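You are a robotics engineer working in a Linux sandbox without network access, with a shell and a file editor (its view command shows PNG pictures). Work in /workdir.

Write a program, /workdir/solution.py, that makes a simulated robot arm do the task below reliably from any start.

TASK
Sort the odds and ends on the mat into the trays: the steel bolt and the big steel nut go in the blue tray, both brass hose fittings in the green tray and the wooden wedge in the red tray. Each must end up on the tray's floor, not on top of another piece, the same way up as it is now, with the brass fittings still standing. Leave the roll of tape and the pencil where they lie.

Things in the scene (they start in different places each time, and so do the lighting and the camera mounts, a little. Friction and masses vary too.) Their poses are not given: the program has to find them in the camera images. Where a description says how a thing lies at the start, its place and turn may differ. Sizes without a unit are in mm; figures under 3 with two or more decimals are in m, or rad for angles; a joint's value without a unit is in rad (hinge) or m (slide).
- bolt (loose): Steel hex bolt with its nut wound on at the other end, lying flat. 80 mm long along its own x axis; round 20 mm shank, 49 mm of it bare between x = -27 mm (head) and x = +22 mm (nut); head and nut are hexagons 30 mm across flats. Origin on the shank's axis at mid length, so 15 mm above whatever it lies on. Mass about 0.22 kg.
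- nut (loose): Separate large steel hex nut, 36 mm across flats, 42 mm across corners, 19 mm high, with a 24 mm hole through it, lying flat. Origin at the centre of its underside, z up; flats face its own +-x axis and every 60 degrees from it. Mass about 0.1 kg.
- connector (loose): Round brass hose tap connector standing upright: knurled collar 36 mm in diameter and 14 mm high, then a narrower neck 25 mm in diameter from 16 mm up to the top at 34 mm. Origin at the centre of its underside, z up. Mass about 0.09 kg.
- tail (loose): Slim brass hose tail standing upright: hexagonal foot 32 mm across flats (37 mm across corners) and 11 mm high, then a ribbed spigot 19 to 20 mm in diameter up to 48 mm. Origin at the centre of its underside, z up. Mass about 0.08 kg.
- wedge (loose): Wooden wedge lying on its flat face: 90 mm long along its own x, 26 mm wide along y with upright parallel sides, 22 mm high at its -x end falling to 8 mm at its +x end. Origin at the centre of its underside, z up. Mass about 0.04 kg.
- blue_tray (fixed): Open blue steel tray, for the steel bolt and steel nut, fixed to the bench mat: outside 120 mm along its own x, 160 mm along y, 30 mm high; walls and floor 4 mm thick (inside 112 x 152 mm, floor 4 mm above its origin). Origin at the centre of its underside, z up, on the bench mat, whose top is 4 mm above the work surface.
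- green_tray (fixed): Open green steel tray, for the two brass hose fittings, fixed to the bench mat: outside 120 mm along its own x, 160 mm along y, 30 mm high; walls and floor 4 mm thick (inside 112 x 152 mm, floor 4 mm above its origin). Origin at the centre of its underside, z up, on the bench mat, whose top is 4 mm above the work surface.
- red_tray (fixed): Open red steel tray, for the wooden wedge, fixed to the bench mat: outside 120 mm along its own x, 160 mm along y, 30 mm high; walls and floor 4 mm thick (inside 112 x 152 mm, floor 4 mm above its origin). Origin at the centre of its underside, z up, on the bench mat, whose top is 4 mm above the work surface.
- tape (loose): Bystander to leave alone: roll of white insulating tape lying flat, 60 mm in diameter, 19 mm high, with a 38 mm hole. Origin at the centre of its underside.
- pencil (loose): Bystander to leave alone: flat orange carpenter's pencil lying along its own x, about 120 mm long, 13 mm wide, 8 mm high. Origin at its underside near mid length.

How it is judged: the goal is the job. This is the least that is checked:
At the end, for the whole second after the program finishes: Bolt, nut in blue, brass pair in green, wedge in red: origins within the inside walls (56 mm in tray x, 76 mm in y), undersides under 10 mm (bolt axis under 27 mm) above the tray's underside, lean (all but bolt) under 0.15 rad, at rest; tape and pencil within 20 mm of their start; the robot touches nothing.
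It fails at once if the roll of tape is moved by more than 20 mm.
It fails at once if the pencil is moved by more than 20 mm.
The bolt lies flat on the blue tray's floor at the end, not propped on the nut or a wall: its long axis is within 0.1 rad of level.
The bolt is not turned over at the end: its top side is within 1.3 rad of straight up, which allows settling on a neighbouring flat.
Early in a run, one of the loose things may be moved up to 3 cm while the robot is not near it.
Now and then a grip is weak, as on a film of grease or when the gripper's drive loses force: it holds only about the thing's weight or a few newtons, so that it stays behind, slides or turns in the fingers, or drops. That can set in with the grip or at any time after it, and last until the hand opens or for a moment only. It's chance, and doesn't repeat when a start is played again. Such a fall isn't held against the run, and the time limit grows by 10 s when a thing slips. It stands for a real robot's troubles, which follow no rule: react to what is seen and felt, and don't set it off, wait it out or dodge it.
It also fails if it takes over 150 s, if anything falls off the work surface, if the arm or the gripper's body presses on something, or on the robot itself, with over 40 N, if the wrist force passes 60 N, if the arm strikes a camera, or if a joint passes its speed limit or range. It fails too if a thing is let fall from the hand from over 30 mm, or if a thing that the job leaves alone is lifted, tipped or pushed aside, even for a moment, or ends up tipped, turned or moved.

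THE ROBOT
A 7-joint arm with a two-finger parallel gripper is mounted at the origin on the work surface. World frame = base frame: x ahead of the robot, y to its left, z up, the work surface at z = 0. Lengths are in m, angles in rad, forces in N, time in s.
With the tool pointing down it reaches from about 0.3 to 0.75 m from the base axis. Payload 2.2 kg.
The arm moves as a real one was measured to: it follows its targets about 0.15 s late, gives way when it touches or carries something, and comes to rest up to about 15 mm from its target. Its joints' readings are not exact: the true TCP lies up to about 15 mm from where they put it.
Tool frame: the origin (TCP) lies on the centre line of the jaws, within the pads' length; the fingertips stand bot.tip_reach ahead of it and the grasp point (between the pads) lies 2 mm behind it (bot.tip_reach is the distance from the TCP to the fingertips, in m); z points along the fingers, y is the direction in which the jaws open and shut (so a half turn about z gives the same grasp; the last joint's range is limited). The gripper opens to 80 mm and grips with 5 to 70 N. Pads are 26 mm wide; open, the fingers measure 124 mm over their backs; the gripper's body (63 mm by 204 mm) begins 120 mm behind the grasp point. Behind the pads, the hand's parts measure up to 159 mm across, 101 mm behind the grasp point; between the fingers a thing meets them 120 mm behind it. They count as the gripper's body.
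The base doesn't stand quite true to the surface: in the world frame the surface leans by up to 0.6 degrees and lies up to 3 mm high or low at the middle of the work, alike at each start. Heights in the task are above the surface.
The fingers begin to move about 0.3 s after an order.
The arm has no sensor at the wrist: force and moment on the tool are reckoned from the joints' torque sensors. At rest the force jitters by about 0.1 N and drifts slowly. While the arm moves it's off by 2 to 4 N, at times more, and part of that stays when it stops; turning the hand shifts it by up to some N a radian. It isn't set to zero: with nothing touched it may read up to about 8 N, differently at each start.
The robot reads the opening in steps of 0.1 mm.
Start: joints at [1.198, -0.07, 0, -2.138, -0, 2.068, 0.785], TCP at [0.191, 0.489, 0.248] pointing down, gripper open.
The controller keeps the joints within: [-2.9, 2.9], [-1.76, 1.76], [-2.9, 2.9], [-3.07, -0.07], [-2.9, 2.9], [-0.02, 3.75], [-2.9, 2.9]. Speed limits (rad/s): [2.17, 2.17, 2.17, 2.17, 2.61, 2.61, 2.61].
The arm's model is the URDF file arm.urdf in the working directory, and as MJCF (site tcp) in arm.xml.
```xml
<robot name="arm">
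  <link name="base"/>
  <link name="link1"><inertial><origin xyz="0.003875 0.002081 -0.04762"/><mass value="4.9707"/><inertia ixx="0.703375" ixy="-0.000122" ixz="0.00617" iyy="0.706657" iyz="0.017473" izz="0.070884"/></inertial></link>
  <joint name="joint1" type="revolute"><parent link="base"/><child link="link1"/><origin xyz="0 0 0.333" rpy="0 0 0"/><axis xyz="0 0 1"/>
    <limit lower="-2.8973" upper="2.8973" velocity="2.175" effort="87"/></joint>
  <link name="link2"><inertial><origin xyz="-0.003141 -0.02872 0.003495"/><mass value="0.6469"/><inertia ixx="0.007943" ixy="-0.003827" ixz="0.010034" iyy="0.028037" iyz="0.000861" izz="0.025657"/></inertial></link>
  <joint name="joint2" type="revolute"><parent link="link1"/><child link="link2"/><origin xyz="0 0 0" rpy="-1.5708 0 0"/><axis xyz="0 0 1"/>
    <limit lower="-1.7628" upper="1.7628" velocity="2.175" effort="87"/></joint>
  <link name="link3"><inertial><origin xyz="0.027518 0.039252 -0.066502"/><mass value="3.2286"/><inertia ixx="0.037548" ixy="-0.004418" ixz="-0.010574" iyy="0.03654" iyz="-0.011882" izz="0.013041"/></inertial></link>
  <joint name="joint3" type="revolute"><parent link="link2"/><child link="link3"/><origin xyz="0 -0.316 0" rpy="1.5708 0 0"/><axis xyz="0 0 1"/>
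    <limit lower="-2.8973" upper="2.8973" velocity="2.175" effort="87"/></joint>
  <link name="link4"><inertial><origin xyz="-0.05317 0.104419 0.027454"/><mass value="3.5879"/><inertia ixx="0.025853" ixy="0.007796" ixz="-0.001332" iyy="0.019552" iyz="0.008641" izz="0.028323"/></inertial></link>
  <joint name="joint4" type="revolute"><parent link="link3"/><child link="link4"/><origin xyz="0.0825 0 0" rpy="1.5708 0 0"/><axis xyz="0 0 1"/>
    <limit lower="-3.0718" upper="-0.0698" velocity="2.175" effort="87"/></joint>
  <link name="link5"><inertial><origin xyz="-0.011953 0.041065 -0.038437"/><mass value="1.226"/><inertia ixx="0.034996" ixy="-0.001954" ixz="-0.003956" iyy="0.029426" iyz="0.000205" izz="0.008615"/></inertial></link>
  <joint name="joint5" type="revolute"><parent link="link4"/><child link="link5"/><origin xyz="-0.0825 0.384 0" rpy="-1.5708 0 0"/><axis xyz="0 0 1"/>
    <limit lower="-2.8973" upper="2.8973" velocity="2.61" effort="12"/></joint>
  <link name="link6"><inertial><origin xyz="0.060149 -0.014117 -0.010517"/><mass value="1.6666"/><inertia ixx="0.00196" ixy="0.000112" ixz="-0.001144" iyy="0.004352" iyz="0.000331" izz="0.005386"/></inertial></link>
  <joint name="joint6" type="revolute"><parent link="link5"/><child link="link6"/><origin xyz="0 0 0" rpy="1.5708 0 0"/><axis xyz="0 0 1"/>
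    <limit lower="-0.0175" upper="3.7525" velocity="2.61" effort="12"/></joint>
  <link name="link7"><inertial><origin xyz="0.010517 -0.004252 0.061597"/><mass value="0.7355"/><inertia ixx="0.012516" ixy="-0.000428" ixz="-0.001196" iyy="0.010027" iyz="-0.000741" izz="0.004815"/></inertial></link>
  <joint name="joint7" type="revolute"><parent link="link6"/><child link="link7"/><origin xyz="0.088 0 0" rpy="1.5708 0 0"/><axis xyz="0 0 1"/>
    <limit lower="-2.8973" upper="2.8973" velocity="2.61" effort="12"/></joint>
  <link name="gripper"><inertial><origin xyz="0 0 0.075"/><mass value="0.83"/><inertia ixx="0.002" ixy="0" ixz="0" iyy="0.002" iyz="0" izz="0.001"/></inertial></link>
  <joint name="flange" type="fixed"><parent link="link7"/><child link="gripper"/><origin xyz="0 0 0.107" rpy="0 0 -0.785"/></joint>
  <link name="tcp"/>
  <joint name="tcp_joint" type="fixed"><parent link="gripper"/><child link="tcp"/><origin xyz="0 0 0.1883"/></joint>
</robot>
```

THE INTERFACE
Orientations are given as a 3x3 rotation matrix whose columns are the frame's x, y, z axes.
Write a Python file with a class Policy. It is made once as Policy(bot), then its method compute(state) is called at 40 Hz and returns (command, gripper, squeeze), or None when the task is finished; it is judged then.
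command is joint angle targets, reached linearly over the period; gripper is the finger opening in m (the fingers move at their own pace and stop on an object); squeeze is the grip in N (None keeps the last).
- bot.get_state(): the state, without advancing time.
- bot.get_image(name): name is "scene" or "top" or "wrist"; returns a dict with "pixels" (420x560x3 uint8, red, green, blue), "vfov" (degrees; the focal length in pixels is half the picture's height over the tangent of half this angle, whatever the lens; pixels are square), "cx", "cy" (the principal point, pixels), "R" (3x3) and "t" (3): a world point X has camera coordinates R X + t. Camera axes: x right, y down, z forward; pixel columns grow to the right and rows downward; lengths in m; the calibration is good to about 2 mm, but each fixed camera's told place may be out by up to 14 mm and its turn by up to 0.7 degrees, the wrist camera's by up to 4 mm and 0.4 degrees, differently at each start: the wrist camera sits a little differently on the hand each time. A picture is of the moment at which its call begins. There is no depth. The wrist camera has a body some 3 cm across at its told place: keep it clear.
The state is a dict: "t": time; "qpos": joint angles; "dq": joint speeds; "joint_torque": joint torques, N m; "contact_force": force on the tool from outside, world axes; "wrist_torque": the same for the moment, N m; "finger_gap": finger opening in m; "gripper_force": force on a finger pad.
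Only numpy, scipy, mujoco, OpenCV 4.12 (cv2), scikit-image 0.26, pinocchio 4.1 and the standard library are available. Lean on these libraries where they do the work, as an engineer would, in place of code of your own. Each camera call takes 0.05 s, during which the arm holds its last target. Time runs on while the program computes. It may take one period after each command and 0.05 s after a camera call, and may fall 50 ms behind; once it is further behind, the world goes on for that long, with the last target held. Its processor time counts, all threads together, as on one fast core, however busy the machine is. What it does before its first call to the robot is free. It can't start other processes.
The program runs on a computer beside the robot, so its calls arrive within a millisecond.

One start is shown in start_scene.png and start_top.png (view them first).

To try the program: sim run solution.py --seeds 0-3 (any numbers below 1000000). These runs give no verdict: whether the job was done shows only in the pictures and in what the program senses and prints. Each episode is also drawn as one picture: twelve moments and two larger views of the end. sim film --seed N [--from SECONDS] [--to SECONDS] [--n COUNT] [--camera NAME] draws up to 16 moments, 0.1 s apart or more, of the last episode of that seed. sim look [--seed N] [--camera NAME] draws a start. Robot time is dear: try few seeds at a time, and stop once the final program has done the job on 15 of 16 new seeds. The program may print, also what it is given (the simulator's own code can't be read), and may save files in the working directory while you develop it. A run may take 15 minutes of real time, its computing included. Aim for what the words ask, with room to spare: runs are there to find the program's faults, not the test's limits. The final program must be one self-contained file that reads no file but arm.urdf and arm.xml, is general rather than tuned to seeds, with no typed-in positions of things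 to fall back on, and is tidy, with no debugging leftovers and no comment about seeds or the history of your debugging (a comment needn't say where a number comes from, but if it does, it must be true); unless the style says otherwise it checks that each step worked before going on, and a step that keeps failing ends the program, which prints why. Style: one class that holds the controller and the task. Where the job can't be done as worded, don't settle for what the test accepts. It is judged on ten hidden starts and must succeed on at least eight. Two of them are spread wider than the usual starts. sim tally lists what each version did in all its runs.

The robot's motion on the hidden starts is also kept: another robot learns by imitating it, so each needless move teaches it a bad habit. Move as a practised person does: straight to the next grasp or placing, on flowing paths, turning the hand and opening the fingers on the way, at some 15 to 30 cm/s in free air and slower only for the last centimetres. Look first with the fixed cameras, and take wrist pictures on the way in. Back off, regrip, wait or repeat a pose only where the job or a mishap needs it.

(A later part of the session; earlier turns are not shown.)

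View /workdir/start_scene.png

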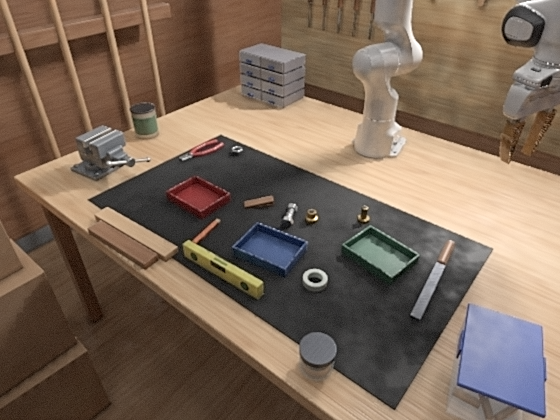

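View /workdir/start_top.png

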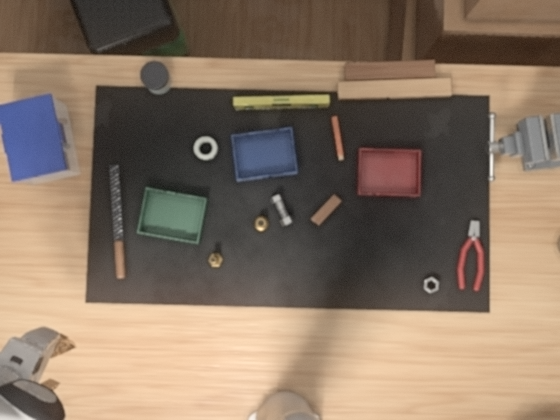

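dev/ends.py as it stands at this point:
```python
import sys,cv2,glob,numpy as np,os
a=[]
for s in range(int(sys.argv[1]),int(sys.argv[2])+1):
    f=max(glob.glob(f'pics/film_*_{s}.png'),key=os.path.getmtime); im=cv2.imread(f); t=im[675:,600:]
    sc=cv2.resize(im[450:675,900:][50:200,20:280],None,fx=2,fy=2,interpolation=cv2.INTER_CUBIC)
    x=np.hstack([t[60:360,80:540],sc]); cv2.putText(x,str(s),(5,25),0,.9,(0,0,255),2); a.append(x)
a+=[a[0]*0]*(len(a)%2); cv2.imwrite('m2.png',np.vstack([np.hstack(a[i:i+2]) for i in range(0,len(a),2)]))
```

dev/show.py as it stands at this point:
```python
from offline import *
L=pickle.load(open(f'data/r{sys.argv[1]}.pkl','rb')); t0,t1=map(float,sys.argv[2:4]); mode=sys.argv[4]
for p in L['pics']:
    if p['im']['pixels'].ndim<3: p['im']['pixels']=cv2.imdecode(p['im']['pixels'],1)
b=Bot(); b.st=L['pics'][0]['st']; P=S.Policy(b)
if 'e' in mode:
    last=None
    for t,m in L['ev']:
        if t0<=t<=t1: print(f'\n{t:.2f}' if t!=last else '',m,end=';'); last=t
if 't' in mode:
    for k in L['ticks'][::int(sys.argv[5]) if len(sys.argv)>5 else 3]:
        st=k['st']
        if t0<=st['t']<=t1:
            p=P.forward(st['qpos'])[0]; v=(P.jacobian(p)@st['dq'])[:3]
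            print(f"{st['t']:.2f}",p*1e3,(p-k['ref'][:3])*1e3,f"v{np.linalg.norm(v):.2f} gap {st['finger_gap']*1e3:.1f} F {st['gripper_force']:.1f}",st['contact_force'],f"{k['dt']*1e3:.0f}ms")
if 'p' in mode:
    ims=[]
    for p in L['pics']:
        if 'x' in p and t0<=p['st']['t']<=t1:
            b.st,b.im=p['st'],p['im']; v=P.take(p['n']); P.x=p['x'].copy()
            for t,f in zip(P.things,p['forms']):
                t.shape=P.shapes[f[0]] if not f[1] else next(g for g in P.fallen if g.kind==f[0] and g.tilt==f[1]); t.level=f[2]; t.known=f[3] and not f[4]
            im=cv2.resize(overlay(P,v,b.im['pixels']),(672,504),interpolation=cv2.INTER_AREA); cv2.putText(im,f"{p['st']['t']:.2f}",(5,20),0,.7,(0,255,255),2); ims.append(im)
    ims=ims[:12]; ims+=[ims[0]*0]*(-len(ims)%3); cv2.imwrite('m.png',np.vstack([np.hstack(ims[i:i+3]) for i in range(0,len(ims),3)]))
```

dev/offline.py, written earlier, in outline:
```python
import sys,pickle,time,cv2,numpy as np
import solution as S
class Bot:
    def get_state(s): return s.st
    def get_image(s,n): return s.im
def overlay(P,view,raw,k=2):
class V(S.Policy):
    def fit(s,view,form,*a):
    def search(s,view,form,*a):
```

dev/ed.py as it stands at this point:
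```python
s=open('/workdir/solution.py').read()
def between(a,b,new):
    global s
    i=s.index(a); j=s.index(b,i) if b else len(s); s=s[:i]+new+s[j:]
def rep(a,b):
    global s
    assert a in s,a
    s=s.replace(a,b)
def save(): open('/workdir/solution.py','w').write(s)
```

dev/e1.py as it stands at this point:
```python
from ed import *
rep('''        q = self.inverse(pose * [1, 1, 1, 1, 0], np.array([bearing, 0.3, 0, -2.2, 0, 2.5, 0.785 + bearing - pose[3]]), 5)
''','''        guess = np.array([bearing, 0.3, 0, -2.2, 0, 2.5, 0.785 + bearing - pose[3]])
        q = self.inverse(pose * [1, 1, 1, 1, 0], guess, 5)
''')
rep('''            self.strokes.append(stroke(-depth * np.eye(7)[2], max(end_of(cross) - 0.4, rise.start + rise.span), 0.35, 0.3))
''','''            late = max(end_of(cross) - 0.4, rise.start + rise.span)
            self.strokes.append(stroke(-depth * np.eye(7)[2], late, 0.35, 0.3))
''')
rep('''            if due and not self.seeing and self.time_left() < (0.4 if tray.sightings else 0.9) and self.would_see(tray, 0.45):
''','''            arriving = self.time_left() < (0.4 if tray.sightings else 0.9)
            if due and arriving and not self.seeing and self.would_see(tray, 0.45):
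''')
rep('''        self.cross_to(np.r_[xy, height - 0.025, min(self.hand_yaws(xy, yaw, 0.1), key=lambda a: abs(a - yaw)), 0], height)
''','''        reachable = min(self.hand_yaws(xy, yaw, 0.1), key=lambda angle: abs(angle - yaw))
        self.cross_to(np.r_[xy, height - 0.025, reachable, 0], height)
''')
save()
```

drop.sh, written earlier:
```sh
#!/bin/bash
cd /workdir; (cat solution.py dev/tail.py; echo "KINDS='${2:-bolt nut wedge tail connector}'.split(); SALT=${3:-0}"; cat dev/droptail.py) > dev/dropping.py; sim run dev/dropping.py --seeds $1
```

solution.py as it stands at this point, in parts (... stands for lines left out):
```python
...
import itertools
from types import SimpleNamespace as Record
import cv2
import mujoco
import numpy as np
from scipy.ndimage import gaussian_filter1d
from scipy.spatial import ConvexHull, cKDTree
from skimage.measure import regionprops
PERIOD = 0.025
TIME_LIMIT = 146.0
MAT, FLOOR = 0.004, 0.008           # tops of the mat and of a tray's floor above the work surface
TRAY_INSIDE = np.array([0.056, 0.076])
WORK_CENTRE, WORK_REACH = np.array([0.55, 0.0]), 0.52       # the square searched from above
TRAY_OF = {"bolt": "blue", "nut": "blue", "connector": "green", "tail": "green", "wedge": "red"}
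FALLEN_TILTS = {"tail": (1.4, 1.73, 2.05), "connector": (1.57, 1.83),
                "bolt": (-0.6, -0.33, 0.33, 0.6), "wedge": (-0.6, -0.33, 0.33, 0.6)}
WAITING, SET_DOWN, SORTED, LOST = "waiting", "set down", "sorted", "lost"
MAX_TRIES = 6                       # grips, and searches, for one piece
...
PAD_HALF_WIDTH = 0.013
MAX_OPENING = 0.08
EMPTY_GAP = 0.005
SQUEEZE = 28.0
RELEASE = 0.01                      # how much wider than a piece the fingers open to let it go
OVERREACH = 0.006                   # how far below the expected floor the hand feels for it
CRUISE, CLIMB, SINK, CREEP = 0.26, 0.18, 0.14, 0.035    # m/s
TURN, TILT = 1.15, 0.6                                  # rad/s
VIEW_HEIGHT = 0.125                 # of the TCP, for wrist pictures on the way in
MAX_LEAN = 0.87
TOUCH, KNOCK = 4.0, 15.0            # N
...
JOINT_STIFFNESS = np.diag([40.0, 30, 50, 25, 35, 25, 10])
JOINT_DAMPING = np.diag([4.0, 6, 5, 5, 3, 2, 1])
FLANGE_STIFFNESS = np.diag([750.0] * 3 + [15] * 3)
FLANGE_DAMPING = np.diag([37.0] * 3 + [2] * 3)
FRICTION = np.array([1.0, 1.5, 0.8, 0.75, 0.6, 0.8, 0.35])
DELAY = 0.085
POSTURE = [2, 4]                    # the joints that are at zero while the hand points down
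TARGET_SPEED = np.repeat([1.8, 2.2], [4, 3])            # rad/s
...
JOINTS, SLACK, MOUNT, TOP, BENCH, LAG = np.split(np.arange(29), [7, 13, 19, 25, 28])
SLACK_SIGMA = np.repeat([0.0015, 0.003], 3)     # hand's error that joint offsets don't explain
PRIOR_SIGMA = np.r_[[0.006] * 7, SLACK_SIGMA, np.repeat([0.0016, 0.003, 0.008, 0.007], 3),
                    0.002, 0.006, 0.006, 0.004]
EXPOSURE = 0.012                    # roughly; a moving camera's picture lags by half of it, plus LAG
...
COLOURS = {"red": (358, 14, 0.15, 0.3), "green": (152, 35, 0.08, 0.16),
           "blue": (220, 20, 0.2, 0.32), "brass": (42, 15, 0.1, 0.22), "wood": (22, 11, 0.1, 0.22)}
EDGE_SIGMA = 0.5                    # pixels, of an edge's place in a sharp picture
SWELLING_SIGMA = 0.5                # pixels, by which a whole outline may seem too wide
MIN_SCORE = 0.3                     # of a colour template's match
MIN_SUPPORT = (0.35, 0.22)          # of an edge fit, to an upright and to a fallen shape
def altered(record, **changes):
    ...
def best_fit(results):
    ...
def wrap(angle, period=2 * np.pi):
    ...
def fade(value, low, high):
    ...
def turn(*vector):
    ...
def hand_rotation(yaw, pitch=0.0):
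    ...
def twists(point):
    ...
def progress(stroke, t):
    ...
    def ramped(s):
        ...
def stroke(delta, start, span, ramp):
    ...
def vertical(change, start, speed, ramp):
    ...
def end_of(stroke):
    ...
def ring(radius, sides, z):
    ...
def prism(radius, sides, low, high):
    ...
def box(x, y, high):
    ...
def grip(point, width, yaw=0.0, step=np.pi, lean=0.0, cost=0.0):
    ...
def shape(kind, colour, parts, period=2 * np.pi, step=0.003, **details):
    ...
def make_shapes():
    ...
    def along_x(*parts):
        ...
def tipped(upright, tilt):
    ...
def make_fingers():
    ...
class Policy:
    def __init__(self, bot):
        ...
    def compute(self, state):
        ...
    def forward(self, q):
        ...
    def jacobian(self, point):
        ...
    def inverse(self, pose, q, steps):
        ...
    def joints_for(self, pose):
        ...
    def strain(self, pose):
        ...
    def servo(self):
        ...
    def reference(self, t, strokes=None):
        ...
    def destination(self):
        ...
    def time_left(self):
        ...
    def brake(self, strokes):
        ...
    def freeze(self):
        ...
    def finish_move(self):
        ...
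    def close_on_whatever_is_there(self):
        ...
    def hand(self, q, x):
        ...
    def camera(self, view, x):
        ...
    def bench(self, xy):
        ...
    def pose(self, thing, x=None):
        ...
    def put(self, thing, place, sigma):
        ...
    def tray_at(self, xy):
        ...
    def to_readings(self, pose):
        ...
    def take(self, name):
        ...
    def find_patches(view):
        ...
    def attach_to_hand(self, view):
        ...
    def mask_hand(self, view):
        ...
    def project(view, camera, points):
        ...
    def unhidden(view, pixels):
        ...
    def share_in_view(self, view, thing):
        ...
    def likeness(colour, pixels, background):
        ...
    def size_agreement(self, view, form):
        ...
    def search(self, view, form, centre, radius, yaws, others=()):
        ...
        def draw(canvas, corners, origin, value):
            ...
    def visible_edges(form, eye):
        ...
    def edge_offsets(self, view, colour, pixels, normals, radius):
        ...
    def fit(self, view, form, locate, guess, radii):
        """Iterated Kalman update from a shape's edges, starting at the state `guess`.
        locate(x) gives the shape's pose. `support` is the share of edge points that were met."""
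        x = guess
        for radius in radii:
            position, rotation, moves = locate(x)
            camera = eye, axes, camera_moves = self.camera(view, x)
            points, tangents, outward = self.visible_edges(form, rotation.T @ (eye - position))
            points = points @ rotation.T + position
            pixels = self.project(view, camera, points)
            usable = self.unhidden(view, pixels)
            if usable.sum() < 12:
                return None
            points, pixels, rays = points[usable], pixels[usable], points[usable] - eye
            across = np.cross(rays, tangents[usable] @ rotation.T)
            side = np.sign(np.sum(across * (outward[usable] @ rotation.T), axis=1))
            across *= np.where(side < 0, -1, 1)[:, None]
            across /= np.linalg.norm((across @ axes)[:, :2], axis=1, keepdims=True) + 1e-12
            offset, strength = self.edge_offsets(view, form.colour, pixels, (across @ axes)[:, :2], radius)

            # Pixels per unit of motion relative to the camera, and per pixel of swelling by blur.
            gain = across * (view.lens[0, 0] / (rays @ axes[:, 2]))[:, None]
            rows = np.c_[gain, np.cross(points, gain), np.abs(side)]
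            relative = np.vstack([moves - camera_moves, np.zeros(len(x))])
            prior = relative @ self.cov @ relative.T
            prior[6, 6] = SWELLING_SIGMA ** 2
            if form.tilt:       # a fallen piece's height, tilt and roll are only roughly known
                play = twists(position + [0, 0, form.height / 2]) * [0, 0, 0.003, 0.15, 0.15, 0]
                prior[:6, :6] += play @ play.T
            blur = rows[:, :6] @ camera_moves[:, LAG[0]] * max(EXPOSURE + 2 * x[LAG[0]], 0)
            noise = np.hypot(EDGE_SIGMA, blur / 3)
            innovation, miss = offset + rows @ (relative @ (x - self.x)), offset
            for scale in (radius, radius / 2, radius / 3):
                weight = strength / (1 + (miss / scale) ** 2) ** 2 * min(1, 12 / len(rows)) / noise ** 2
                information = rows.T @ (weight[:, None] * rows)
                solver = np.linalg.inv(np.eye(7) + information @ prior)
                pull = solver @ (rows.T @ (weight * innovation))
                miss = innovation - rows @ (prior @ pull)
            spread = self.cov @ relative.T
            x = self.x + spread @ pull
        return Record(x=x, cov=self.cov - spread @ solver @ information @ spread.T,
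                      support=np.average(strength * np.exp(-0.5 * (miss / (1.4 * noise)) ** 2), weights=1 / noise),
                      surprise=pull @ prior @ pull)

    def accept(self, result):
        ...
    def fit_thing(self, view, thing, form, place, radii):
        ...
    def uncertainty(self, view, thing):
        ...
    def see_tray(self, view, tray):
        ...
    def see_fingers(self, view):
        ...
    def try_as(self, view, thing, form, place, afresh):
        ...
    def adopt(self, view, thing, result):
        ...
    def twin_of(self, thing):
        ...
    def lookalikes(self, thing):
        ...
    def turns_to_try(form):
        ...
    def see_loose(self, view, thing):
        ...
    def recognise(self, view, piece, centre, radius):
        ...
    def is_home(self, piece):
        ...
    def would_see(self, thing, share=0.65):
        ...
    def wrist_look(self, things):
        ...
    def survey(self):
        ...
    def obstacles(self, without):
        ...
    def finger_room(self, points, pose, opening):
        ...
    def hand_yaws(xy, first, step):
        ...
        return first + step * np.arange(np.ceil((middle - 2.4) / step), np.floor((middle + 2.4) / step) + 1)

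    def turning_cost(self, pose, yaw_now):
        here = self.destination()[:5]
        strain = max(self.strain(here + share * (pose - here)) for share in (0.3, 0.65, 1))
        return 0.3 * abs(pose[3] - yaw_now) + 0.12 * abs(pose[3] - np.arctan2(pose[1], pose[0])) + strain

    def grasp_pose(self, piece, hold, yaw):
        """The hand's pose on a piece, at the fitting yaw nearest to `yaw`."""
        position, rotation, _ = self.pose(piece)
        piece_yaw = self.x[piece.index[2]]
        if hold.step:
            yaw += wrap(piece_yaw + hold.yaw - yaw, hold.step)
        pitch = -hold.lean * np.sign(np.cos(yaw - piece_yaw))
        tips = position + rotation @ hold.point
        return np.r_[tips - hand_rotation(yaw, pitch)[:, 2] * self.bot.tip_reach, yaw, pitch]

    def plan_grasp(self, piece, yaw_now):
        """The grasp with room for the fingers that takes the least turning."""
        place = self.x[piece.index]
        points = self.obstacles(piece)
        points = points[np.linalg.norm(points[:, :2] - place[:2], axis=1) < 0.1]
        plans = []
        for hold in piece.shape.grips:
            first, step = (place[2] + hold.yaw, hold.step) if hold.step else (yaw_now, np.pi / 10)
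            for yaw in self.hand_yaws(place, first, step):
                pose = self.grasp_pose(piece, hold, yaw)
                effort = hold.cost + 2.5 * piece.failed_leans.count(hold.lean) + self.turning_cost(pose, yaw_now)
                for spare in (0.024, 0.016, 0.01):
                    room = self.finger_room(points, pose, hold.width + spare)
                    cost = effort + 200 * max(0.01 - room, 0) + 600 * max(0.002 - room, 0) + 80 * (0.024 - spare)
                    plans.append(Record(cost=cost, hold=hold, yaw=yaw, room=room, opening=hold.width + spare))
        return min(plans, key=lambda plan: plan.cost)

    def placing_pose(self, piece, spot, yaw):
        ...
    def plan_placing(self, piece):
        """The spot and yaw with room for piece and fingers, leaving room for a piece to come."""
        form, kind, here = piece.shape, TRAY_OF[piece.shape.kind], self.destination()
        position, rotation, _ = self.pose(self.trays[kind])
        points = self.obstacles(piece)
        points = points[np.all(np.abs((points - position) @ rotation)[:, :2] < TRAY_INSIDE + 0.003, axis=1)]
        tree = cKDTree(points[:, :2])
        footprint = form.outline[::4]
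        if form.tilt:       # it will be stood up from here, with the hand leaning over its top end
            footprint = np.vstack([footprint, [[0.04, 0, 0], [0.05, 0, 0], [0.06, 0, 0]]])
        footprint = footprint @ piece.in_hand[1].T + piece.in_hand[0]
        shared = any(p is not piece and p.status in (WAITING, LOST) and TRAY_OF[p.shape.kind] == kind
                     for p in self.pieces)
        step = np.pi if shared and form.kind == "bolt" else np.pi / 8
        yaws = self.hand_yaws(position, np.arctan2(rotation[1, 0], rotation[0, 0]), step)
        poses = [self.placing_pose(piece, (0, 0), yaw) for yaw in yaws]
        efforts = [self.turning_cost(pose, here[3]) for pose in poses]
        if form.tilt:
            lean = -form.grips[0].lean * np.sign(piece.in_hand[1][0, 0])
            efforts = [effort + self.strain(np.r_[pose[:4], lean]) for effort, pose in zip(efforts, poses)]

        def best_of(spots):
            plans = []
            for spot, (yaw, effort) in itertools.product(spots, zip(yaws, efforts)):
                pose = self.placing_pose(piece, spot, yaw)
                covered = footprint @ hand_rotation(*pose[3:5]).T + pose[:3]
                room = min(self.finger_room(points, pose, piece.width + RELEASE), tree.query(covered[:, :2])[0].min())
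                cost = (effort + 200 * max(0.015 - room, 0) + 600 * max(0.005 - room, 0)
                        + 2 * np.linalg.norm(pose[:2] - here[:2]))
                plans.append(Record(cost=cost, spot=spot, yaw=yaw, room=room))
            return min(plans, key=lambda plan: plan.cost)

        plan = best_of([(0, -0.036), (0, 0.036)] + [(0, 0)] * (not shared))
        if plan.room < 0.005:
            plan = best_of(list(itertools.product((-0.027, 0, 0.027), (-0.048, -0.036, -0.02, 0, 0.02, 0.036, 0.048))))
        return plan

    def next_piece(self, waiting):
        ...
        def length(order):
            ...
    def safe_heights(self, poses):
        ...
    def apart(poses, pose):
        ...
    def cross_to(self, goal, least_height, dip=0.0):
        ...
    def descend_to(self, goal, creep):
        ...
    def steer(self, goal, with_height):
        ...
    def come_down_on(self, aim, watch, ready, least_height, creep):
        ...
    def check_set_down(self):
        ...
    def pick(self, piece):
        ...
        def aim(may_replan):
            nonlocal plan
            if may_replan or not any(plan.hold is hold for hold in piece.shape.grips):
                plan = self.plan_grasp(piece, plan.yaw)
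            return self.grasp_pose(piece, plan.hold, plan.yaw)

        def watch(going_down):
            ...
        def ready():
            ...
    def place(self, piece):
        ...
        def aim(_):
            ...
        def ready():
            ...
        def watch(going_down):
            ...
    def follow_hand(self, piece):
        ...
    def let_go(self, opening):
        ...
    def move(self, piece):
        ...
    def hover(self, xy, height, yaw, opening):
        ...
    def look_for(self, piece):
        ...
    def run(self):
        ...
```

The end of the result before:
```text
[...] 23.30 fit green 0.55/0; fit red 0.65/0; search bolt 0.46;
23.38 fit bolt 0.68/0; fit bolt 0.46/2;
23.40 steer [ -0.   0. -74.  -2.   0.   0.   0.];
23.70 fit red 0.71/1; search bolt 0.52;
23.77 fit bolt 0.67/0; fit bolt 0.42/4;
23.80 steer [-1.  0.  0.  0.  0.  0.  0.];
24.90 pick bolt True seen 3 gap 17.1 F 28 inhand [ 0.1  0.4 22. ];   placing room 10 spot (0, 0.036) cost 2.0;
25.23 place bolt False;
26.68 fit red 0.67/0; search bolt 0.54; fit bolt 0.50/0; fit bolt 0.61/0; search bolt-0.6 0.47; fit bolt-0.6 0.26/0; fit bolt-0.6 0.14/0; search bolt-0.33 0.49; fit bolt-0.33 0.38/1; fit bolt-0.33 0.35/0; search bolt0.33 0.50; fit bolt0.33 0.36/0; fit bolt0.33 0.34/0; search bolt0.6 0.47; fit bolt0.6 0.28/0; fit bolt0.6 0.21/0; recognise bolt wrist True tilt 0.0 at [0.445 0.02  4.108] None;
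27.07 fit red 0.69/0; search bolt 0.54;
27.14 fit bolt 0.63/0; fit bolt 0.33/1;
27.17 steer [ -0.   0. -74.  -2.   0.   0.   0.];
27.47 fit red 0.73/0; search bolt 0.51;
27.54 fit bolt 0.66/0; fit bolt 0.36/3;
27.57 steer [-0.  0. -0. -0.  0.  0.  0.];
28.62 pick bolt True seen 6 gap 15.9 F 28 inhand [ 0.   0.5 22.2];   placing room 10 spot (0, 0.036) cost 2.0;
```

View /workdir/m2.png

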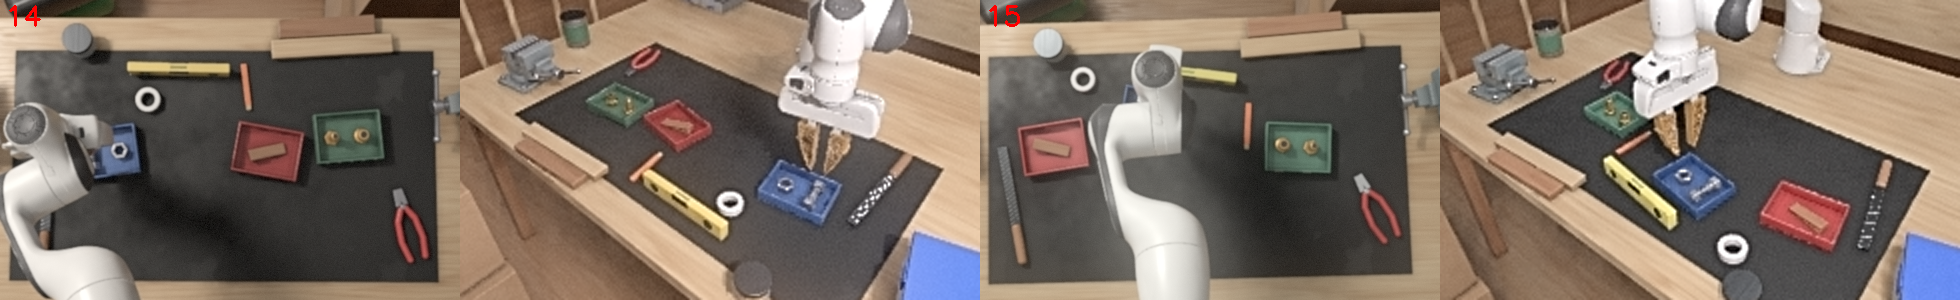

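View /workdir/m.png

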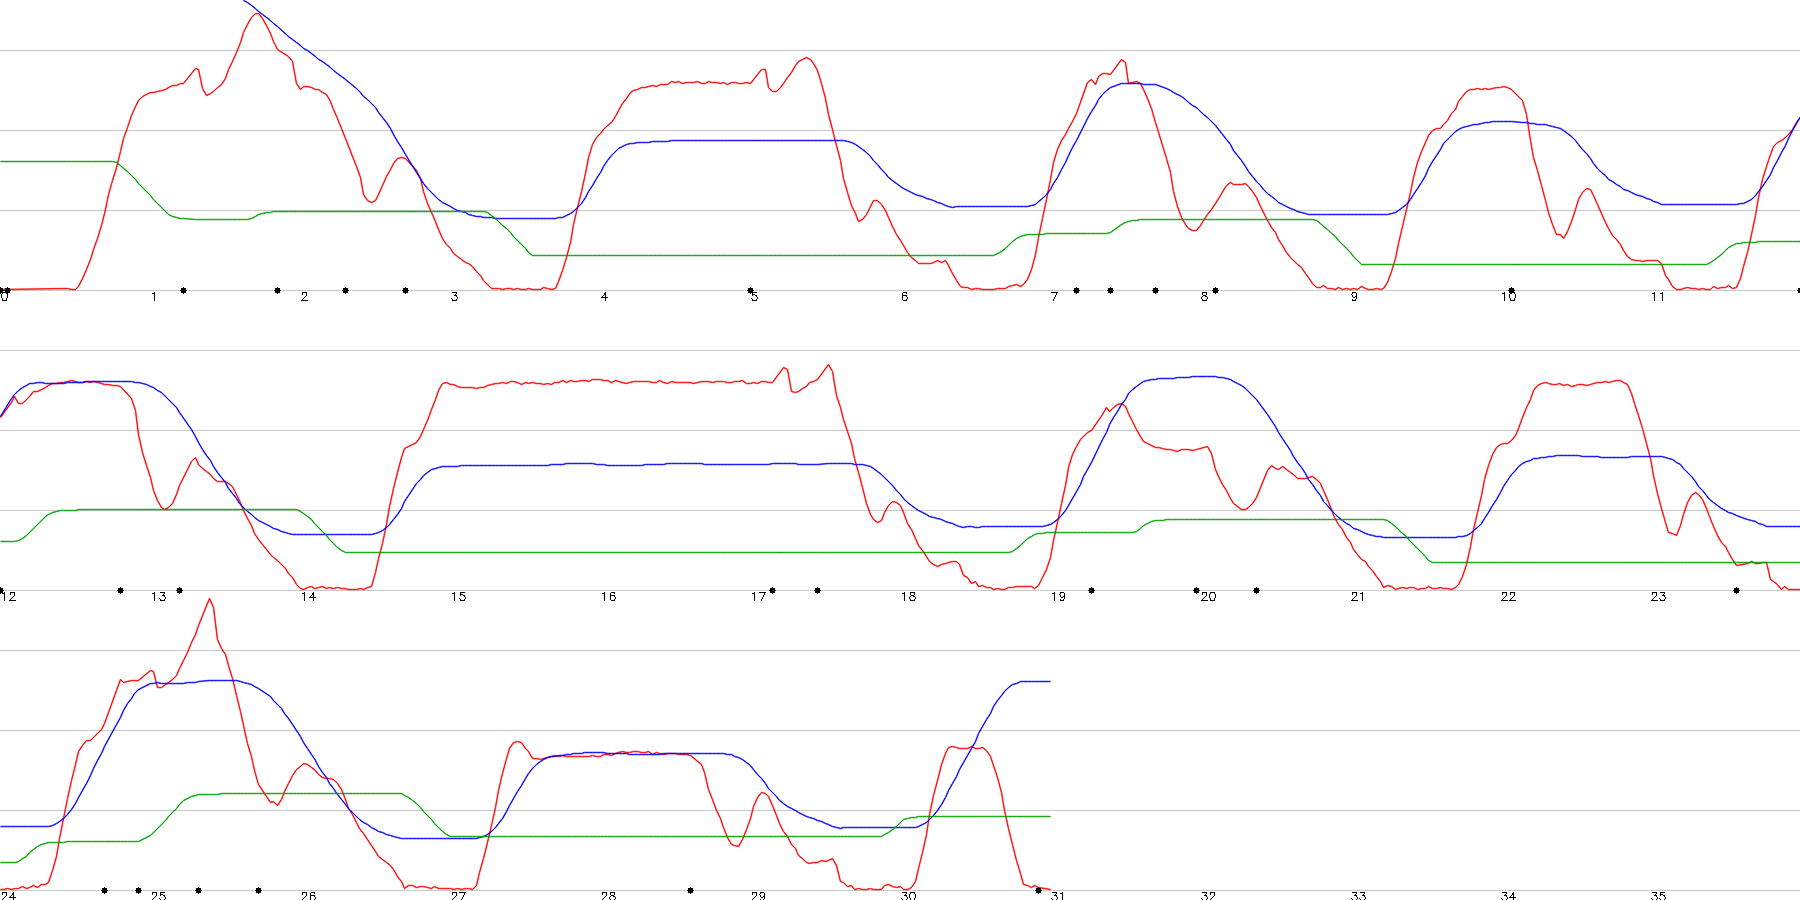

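```bash
cd /workdir && export OMP_NUM_THREADS=1 && cat dev/droptail.py; dev/drop.sh 17-18 "tail connector bolt" 0; python dev/ends.py 17 18
```

View /workdir/m2.png

```text


Logged = Policy
class Policy(Logged):
    dropped=None; until=-1; t0=None
    def compute(s,st):
        r=super().compute(st)
        if r is None: return r
        if s.dropped is None: s.dropped=set(); s.rng=np.random.default_rng(zlib.crc32(s.L['pics'][1]['im']['R'].tobytes())+SALT)
        h=s.held
        if h and h.shape.kind in KINDS and h.shape.kind not in s.dropped and len(s.strokes)>1:
            if s.t0 is None: s.t0=s.now+s.rng.uniform(0.1,s.time_left()-0.1)
            if s.now>s.t0: s.dropped.add(h.shape.kind); s.until=s.now+.12; s.t0=None; s.ev(f'DROP {h.shape.kind}')
        return (r[0],0.06,r[2]) if s.now<s.until else r
seed 17: ran (104.65 s, 1.75 s of it while the program computed)
  peaks (forces smoothed over 0.04 s; joint_speed as a share of its limit): {'wrist_N': 8.54, 'joint_speed': 0.49}
  printed:
    3.22 pick bolt True seen 3 gap 17.1 F 28 inhand [ 0.8 -0.3 22.7]
    5.29 DROP bolt
    5.82   touch 25.8 above goal
    6.04 place bolt False
    No hold on the bolt at 6.0 s; looking for it.
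    7.32 recognise bolt wrist True tilt 0.0 at [ 0.678 -0.081  6.212] blue
    10.16 pick wedge True seen 2 gap 23.7 F 28 inhand [ 0.2  0.2 21.5]
    15.66 pick nut True seen 4 gap 33.8 F 28 inhand [-0.5  0.5 22.3]
    20.51 pick connector True seen 3 gap 21.4 F 28 inhand [-0.4  0.6 37. ]
    21.01 DROP connector
    21.68 place connector False
    No hold on the connector at 21.8 s; looking for it.
    23.01 recognise connector wrist False tilt 0.0 at [ 0.616 -0.283  0.063] green
    23.91 recognise connector wrist True tilt 1.57 at [ 0.646 -0.318  4.108] green
    27.98 pick connector False seen 7 gap 8.9 F 0 inhand [-4.5  1.2 33.3]
    No hold on the connector at 28.0 s; looking for it.
    29.96 recognise connector wrist True tilt 1.83 at [ 0.653 -0.304  4.239] green
    32.61 pick tail True seen 2 gap 16.1 F 28 inhand [-1.3  0.3 35.5]
    32.83 DROP tail
    33.51 place tail False
    No hold on the tail at 33.6 s; looking for it.
    35.03 recognise tail wrist True tilt 2.05 at [ 0.404 -0.362  5.371] None
    42.86 pick tail False seen 7 gap 37.0 F 0 inhand [ 6.9  0.1 31.4]
    No hold on the tail at 42.9 s; looking for it.
    44.96 recognise tail wrist True tilt 1.73 at [ 0.377 -0.347  2.913] None
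    73.71 pick tail True seen 78 gap 16.1 F 28 inhand [ 7.7  0.7 21.7]
    73.71   placing room 7 spot (0, -0.036) cost 2.6
    77.36 recognise tail wrist True tilt 1.73 at [ 0.617 -0.355  1.996] green
    80.56 pick tail True seen 82 gap 12.8 F 28 inhand [-7.4 -0.7 29.4]
    86.46   touch 9.5 above goal
    89.98 pick connector True seen 14 gap 19.2 F 28 inhand [14.3  1.6 22.9]
    90.33 place connector False
    No hold on the connector at 90.4 s; looking for it.
    91.61 recognise connector wrist True tilt 1.83 at [ 0.654 -0.303  4.391] green
    94.71 pick connector True seen 20 gap 15.2 F 28 inhand [-4.4  1.3 34.1]
    All five pieces were seen in their trays.
    data/r33263.pkl pics 70 bench [-0.1  5.5 -3.8] mount [ 0.7  1.5  2.5 -1.6  1.5 -2.3]
seed 18: ran (75.0 s, 1.07 s of it while the program computed)
  peaks (forces smoothed over 0.04 s; joint_speed as a share of its limit): {'wrist_N': 12.97, 'joint_speed': 0.73}
  printed:
    3.57 pick wedge True seen 4 gap 23.7 F 28 inhand [ 1.1 -0.2 21.6]
    8.34 pick bolt True seen 4 gap 17.1 F 28 inhand [ 0.5 -0.3 22.2]
    10.22 DROP bolt
    10.84   touch 18.8 above goal
    11.07 place bolt False
    No hold on the bolt at 11.1 s; looking for it.
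    12.39 recognise bolt wrist True tilt 0.0 at [ 6.890e-01 -1.000e-03  2.955e+00] blue
    15.06 pick nut True seen 3 gap 33.7 F 28 inhand [-0.4  0.7 22.2]
    19.91 pick tail True seen 4 gap 16.2 F 28 inhand [ 0.2  0.4 34.9]
    20.61 DROP tail
    21.28 place tail False
    No hold on the tail at 21.3 s; looking for it.
    22.51 recognise tail wrist True tilt 1.73 at [ 0.513 -0.132  2.961] None
    25.51 pick tail True seen 10 gap 15.7 F 28 inhand [ 7.8  0.2 21.9]
    28.31   touch 10.9 above goal
    29.73 recognise tail wrist True tilt 1.73 at [ 0.59  -0.224  4.736] green
    32.73 pick tail True seen 16 gap 14.9 F 28 inhand [-10.4   0.4  29. ]
    40.68 pick connector True seen 5 gap 21.4 F 28 inhand [-1.3 -0.3 37. ]
    41.61 DROP connector
    42.28 place connector False
    No hold on the connector at 42.4 s; looking for it.
    43.46 recognise connector wrist True tilt 1.57 at [ 0.609 -0.251 -0.014] green
    46.56 pick connector True seen 8 gap 21.8 F 28 inhand [-13.    1.   22.5]
    51.18 recognise connector wrist True tilt 1.83 at [ 0.589 -0.22   4.342] green
    53.08 pick connector True seen 11 gap 21.8 F 28 inhand [-14.4  -1.1  22.6]
    55.98 recognise connector wrist True tilt 1.83 at [ 0.589 -0.221  4.286] green
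    60.38 pick connector True seen 20 gap 21.8 F 28 inhand [14.1  0.3 22.4]
    63.28 recognise connector wrist True tilt 1.83 at [ 0.589 -0.222  4.361] green
    65.21 pick connector True seen 23 gap 21.8 F 28 inhand [14.3  0.7 22.8]
    68.11 recognise connector wrist True tilt 1.83 at [ 0.59  -0.221  4.369] green
    70.03 pick connector True seen 26 gap 21.8 F 28 inhand [14.3  0.6 22.7]
    72.93 recognise connector wrist True tilt 1.83 at [ 0.59  -0.221  4.372] green
    Stopped: the connector isn't in its tray after 6 tries
    data/r9659.pkl pics 70 bench [ 1.2 -0.2 -5.2] mount [-0.4 -2.2  0.5  1.   0.5  0.7]
seed 17 drawn, picture: /workdir/pics/film_27_17.png
seed 18 drawn, picture: /workdir/pics/film_27_18.png
2 run
```

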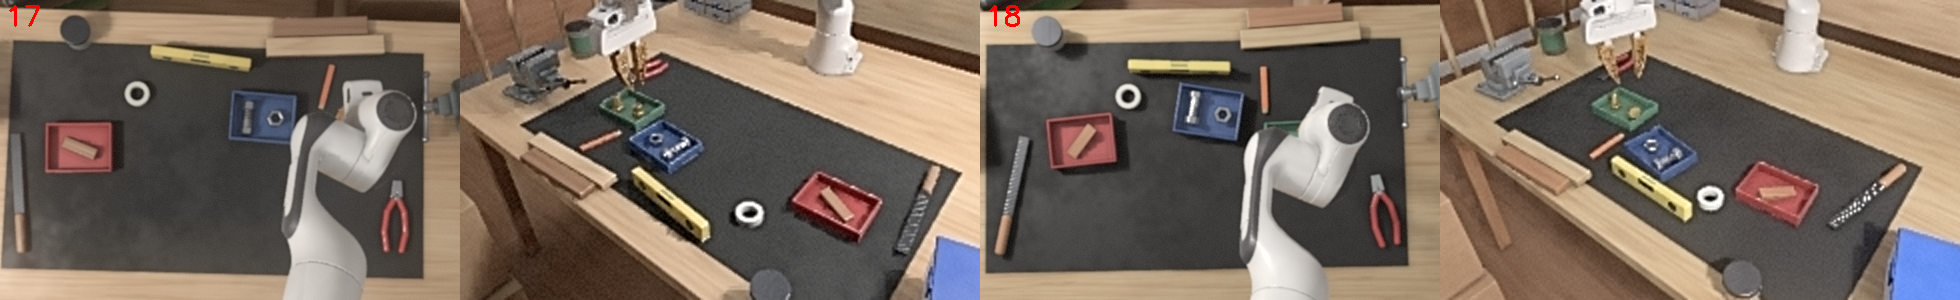

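```bash
cd /workdir && export OMP_NUM_THREADS=1 && python dev/show.py 33263 44 56 e | cut -c1-200 | head -70; cat > dev/pg.py <<'E'
from offline import *
L=pickle.load(open(f'data/r{sys.argv[1]}.pkl','rb'))
pics=[p for p in L['pics'] if 'x' in p]
for p in L['pics']: p['im']['pixels']=cv2.imdecode(p['im']['pixels'],1)
b=Bot(); b.st,b.im=L['pics'][0]['st'],L['pics'][0]['im']; P=S.Policy(b); P.take('wrist'); b.st,b.im=L['pics'][1]['st'],L['pics'][1]['im']; P.survey()
p=min(pics,key=lambda p:abs(p['st']['t']-float(sys.argv[2]))); print(p['st']['t'])
P.x=p['x'].copy(); P.state=p['st']; pos,R=P.forward(p['st']['qpos']); P.origin=np.r_[pos,np.arctan2(R[1,0],R[0,0]),0,0,0]
for t,f in zip(P.things,p['forms']):
    t.shape=next((s for s in P.fallen if s.kind==f[0] and s.tilt==f[1]),P.shapes[f[0]]); t.level=f[2]; t.grips=1; print(f,P.x[t.index]*1e3)
piece=next(t for t in P.things if t.shape.kind==sys.argv[3]); place=P.x[piece.index]
pts=P.obstacles(piece)
for hold in piece.shape.grips:
  for yaw in P.hand_yaws(place,place[2],np.pi):
    pose=P.grasp_pose(piece,hold,yaw); print(hold.lean,round(yaw,2),P.turning_cost(pose,P.origin[3]),P.strain(pose),P.joints_for(pose)*10,[round(P.finger_room(pts,pose,hold.width+s)*1e3,1) for s in (.024,.016,.01)])
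cv2.imwrite('m.png',cv2.resize(p['im']['pixels'][:,:,::-1],None,fx=2,fy=2))
E
python dev/pg.py 9659 51.1 connector
```

View /workdir/m.png

```text

44.96 search tail 0.53; fit tail 0.22/0; fit tail 0.26/0; fit tail 0.28/0; search tail1.4 0.72; fit tail1.4 0.35/0; fit tail1.4 0.22/0; search tail1.73 0.73; fit tail1.73 0.57/0; fit tail1.73 0.22/0; 
45.36 search tail1.73 0.74;
45.43 fit tail1.73 0.48/0;
45.46 steer [  0.   0. -70.  -1.   0.   1.   3.];
45.76 search tail1.73 0.75;
45.83 fit tail1.73 0.59/0;
45.86 steer [  0.   0. -70.  -5.   0.  -3.   9.];
46.16 fit green 0.58/3; search tail1.73 0.75;
46.23 fit tail1.73 0.57/0;
46.26 steer [   11.    -4.   -72.    -4.  -785.  -282. -2112.];
46.56 fit green 0.60/1; search tail1.73 0.73;
46.63 fit tail1.73 0.52/0;
46.66 steer [ -10.    4.  -70.   10.  785.  275. 2102.];
46.96 fit green 0.60/0; search tail1.73 0.71;
47.03 fit tail1.73 0.62/0;
47.06 steer [ -0.   0. -70.   4.   0.  -2.  -7.];
47.36 fit green 0.62/1; search tail1.73 0.70;
47.43 fit tail1.73 0.71/0;
47.46 steer [  1.   0. -69.  -0.   0.   0.   2.];
47.76 fit green 0.69/1; search tail1.73 0.68;
47.83 fit tail1.73 0.70/0;
47.86 steer [   10.    -3.   -71.   -12.  -785.  -274. -2097.];
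48.16 fit blue 0.43/5; fit green 0.38/1; fit green 0.39/1; search tail1.73 0.67;
48.23 fit tail1.73 0.63/4;
48.26 steer [  1.  -0. -72.  -5.   0.   0.   0.];
48.56 fit blue 0.48/1; fit green 0.40/1; fit green 0.39/1; search tail1.73 0.67;
48.63 fit tail1.73 0.64/1;
48.66 steer [  0.   0. -72.   3.   0.   0.   0.];
48.96 fit blue 0.51/1; fit green 0.41/1; search tail1.73 0.66;
49.03 fit tail1.73 0.65/1;
49.06 steer [ -0.   0. -72.   1.   0.   0.   0.];
49.36 fit blue 0.49/1; fit green 0.36/1; fit green 0.34/1; search tail1.73 0.65;
49.43 fit tail1.73 0.68/0;
49.46 steer [ -11.    4.  -72.    3.  785.  298. 2127.];
49.76 fit green 0.59/8; search tail1.73 0.67;
49.83 fit tail1.73 0.66/2;
49.86 steer [   11.    -3.   -72.   -10.  -785.  -298. -2127.];
50.16 fit green 0.63/1; search tail1.73 0.67;
50.23 fit tail1.73 0.70/1;
50.26 steer [ -0.  -0. -72.   7.   0.   0.   0.];
50.56 fit green 0.62/0; search tail1.73 0.68;
50.63 fit tail1.73 0.69/0;
50.66 steer [ -10.    3.  -70.   13.  785.  286. 2107.];
50.96 fit green 0.55/0; search tail1.73 0.69;
51.03 fit tail1.73 0.67/0;
51.06 steer [   10.    -4.   -72.    -5.  -785.  -286. -2107.];
51.36 fit green 0.58/0; search tail1.73 0.68;
51.43 fit tail1.73 0.67/0;
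51.46 steer [ -0.  -0. -72.   2.   0.   0.   0.];
51.76 fit green 0.60/0; search tail1.73 0.66;
51.83 fit tail1.73 0.65/0;
51.86 steer [ -10.    3.  -70.   12.  785.  279. 2094.];
52.16 fit green 0.59/0; search tail1.73 0.67;
52.23 fit tail1.73 0.60/0;
52.26 steer [ -0.  -0. -70.  -5.   0.   2.   8.];
52.56 fit green 0.54/0; search tail1.73 0.69;
52.63 fit tail1.73 0.58/0;
52.66 steer [  0.   0. -70.   4.   0.  -2.  -7.];
52.96 fit green 0.57/0; search tail1.73 0.68;
53.03 fit tail1.73 0.59/0;
53.06 steer [   10.    -4.   -72.   -12.  -785.  -280. -2096.];
53.36 fit green 0.61/0; search tail1.73 0.69;
53.43 fit tail1.73 0.60/0;
53.46 steer [ -10.    4.  -70.   10.  785.  279. 2099.];
53.76 fit green 0.61/0; search tail1.73 0.69;
53.83 fit tail1.73 0.58/0;
53.86 steer [   10.    -4.   -72.    -5.  -785.  -279. -2099.];
54.16 fit green 0.60/0; search tail1.73 0.69;
54.23 fit tail1.73 0.73/0;
51.1833
('blue', 0.0, 0.004, True, False) [ 677.3  -36.6 2969. ]
('green', 0.0, 0.004, True, False) [ 589.  -257.8   25. ]
('red', 0.0, 0.004, True, False) [612.7 278.1  90.8]
('tape', 0.0, 0.004, True, False) [722.2 162.  -13.4]
('pencil', 0.0, 0.004, True, False) [ 734.9 -179.4   18.4]
('wedge', 0.0, 0.008, True, False) [ 611.3  279.9 2447.4]
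('nut', 0.0, 0.008, True, False) [ 670.7  -72.3 1934.2]
('bolt', 0.0, 0.008, True, False) [ 687.9   -0.3 2956.2]
('tail', 0.0, 0.008, True, False) [  591.9  -296.  -1610.9]
('connector', 1.83, 0.008, True, False) [ 588.7 -220.3 4341.9]
0.7853981633974483 -1.94 0.46692471601129626 0.2742130916096982 [-10.    7.7   3.9 -16.9   5.5  20.8  16.9] [np.float64(-3.8), np.float64(-3.8), np.float64(-3.8)]
0.7853981633974483 1.2 1.416843928056522 0.27421309160806856 [-10.    7.7   3.9 -16.9   5.5  20.8 -14.5] [np.float64(-3.8), np.float64(-3.8), np.float64(-3.8)]
0.0 -1.94 0.1942337337810225 0.0 [ -3.8   5.2  -0.  -19.2  -0.   24.4  23.4] [np.float64(8.6), np.float64(12.4), np.float64(15.0)]
0.0 1.2 1.1252351807266905 0.0 [ -3.8   5.2  -0.  -19.2  -0.   24.4  -8. ] [np.float64(8.6), np.float64(12.4), np.float64(15.0)]
```

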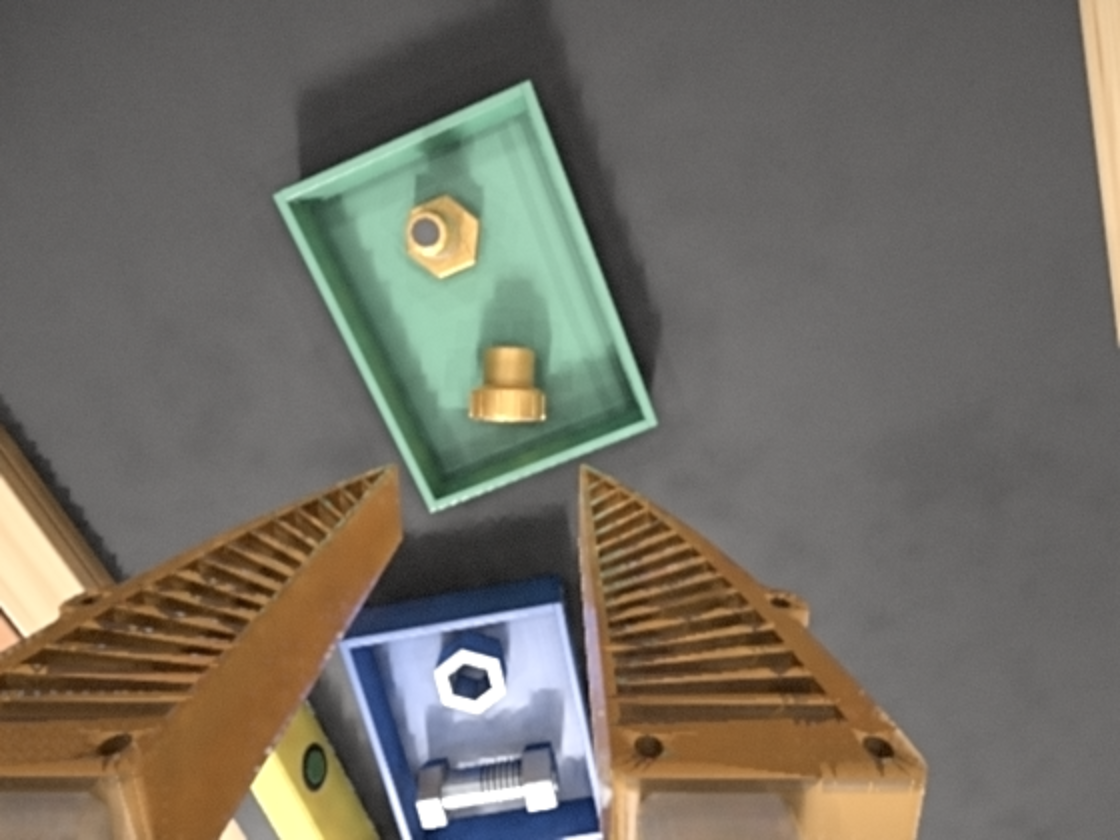

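```bash
cd /workdir && export OMP_NUM_THREADS=1 && cat > dev/e1.py <<'E'
from ed import *
between('        footprint = form.outline[::4]\n','        shared = any(','''        footprint = form.outline[::4] @ piece.in_hand[1].T + piece.in_hand[0]
''')
between('        poses = [self.placing_pose(piece, (0, 0), yaw) for yaw in yaws]','        def best_of(spots):','''
        def regrip(pose):
            """A fitting that is laid down will be stood up from there, with the hand leaning."""
            hold = form.grips[0]
            tips = pose[:3] + hand_rotation(*pose[3:5]) @ (piece.in_hand[0] + piece.in_hand[1] @ hold.point)
            return self.tips_at(tips, pose[3], -hold.lean * np.sign(piece.in_hand[1][0, 0]))

        efforts = [self.turning_cost(pose, here[3]) + (self.strain(regrip(pose)) if form.tilt else 0)
                   for pose in (self.placing_pose(piece, (0, 0), yaw) for yaw in yaws)]

''')
rep('''                cost = (effort + 200 * max(0.015''','''                if form.tilt:
                    room = min(room, self.finger_room(points, regrip(pose), piece.width + 2 * RELEASE))
                cost = (effort + 200 * max(0.015''')
rep('''        tips = position + rotation @ hold.point
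        return np.r_[tips - hand_rotation(yaw, pitch)[:, 2] * self.bot.tip_reach, yaw, pitch]
''','''        return self.tips_at(position + rotation @ hold.point, yaw, pitch)
''')
rep('''    def grasp_pose(''','''    def tips_at(self, point, yaw, pitch):
        return np.r_[point - hand_rotation(yaw, pitch)[:, 2] * self.bot.tip_reach, yaw, pitch]

    def grasp_pose(''')
rep('''    def plan_grasp(self, piece, yaw_now):''','''    def plan_grasp(self, piece, yaw_now, holds=()):''')
rep('''        for hold in piece.shape.grips:
            first''','''        for hold in holds or piece.shape.grips:
            first''')
rep('''            if may_replan or not any(plan.hold is hold for hold in piece.shape.grips):
                plan = self.plan_grasp(piece, plan.yaw)
''','''            same_hold = [hold for hold in piece.shape.grips if hold is plan.hold]
            if may_replan or not same_hold:
                plan = self.plan_grasp(piece, plan.yaw, same_hold)
''')
save()
E
(cd dev && python e1.py); dev/drop.sh 18 "tail connector" 0;  dev/drop.sh 19 "tail connector wedge" 0; python dev/ends.py 18 19
```

View /workdir/m2.png

```text
seed 18: ran (35.53 s, 0.58 s of it while the program computed)
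  peaks (forces smoothed over 0.04 s; joint_speed as a share of its limit): {'wrist_N': 10.29, 'joint_speed': 0.49}
  printed:
    3.58 pick wedge True seen 4 gap 23.8 F 28 inhand [ 1.1 -0.  21.7]
    8.31 pick bolt True seen 3 gap 17.1 F 28 inhand [ 0.8 -0.2 22.5]
    14.21 pick nut True seen 2 gap 33.7 F 28 inhand [-0.4  0.8 22.2]
    19.03 pick tail True seen 4 gap 16.2 F 28 inhand [-0.1  0.4 34.9]
    20.36 DROP tail
    20.96   touch 18.3 above goal
    25.46 pick connector True seen 2 gap 18.3 F 28 inhand [-2.1 -0.4 37.3]
    26.18 DROP connector
    26.86 place connector False
    No hold on the connector at 26.9 s; looking for it.
    28.13 recognise connector wrist True tilt 0.0 at [ 0.511 -0.317  0.026] None
    30.86 pick connector True seen 7 gap 18.3 F 28 inhand [ 0.4  1.1 37.5]
    All five pieces were seen in their trays.
    data/r9659.pkl pics 32 bench [  1.   -0.1 -11.2] mount [-0.1 -1.8  0.5  3.2 -0.7  1.1]
seed 18 drawn, picture: /workdir/pics/film_28_18.png
1 run
seed 19: ran (60.41 s, 1.06 s of it while the program computed)
  peaks (forces smoothed over 0.04 s; joint_speed as a share of its limit): {'wrist_N': 7.19, 'joint_speed': 0.49}
  printed:
    3.11 pick connector True seen 4 gap 21.4 F 28 inhand [ 1.3  0.2 37.5]
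    3.43 DROP connector
    4.11 place connector False
    No hold on the connector at 4.2 s; looking for it.
    5.61 recognise connector wrist True tilt 1.83 at [0.366 0.242 4.585] None
    11.06 pick connector True seen 16 gap 20.4 F 28 inhand [-2.2  0.6 34. ]
    20.58 pick tail True seen 5 gap 16.2 F 28 inhand [-1.2 -0.2 35.2]
    20.91 DROP tail
    21.58 place tail False
    No hold on the tail at 21.6 s; looking for it.
    22.71 recognise tail wrist True tilt 0.0 at [ 0.502 -0.288  0.576] None
    25.76 pick tail True seen 11 gap 16.2 F 28 inhand [ 0.1  0.7 35.5]
    30.88 pick nut True seen 2 gap 33.8 F 28 inhand [ 0.9  0.6 22.4]
    38.83 pick bolt True seen 3 gap 17.1 F 28 inhand [ 0.9  0.5 22.3]
    44.98 pick wedge True seen 4 gap 23.7 F 28 inhand [ 0.6  1.2 21.3]
    45.31 place wedge False
    No hold on the wedge at 45.4 s; looking for it.
    46.68 recognise wedge wrist True tilt 0.0 at [ 0.538 -0.061  5.93 ] None
    48.64 pick wedge True seen 7 gap 22.4 F 28 inhand [ 0.6  0.7 21.3]
    48.64 DROP wedge
    49.32 place wedge False
    No hold on the wedge at 49.4 s; looking for it.
    50.82 recognise wedge wrist True tilt 0.0 at [ 0.546 -0.06   5.907] None
    52.95 pick wedge True seen 10 gap 22.3 F 28 inhand [ 0.8  1.  21.4]
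    All five pieces were seen in their trays.
    data/r84805.pkl pics 59 bench [ 0.3  2.5 -3.1] mount [ 2.2 -0.5 -0.6 -2.2  0.1 -1.6]
seed 19 drawn, picture: /workdir/pics/film_29_19.png
1 run
```

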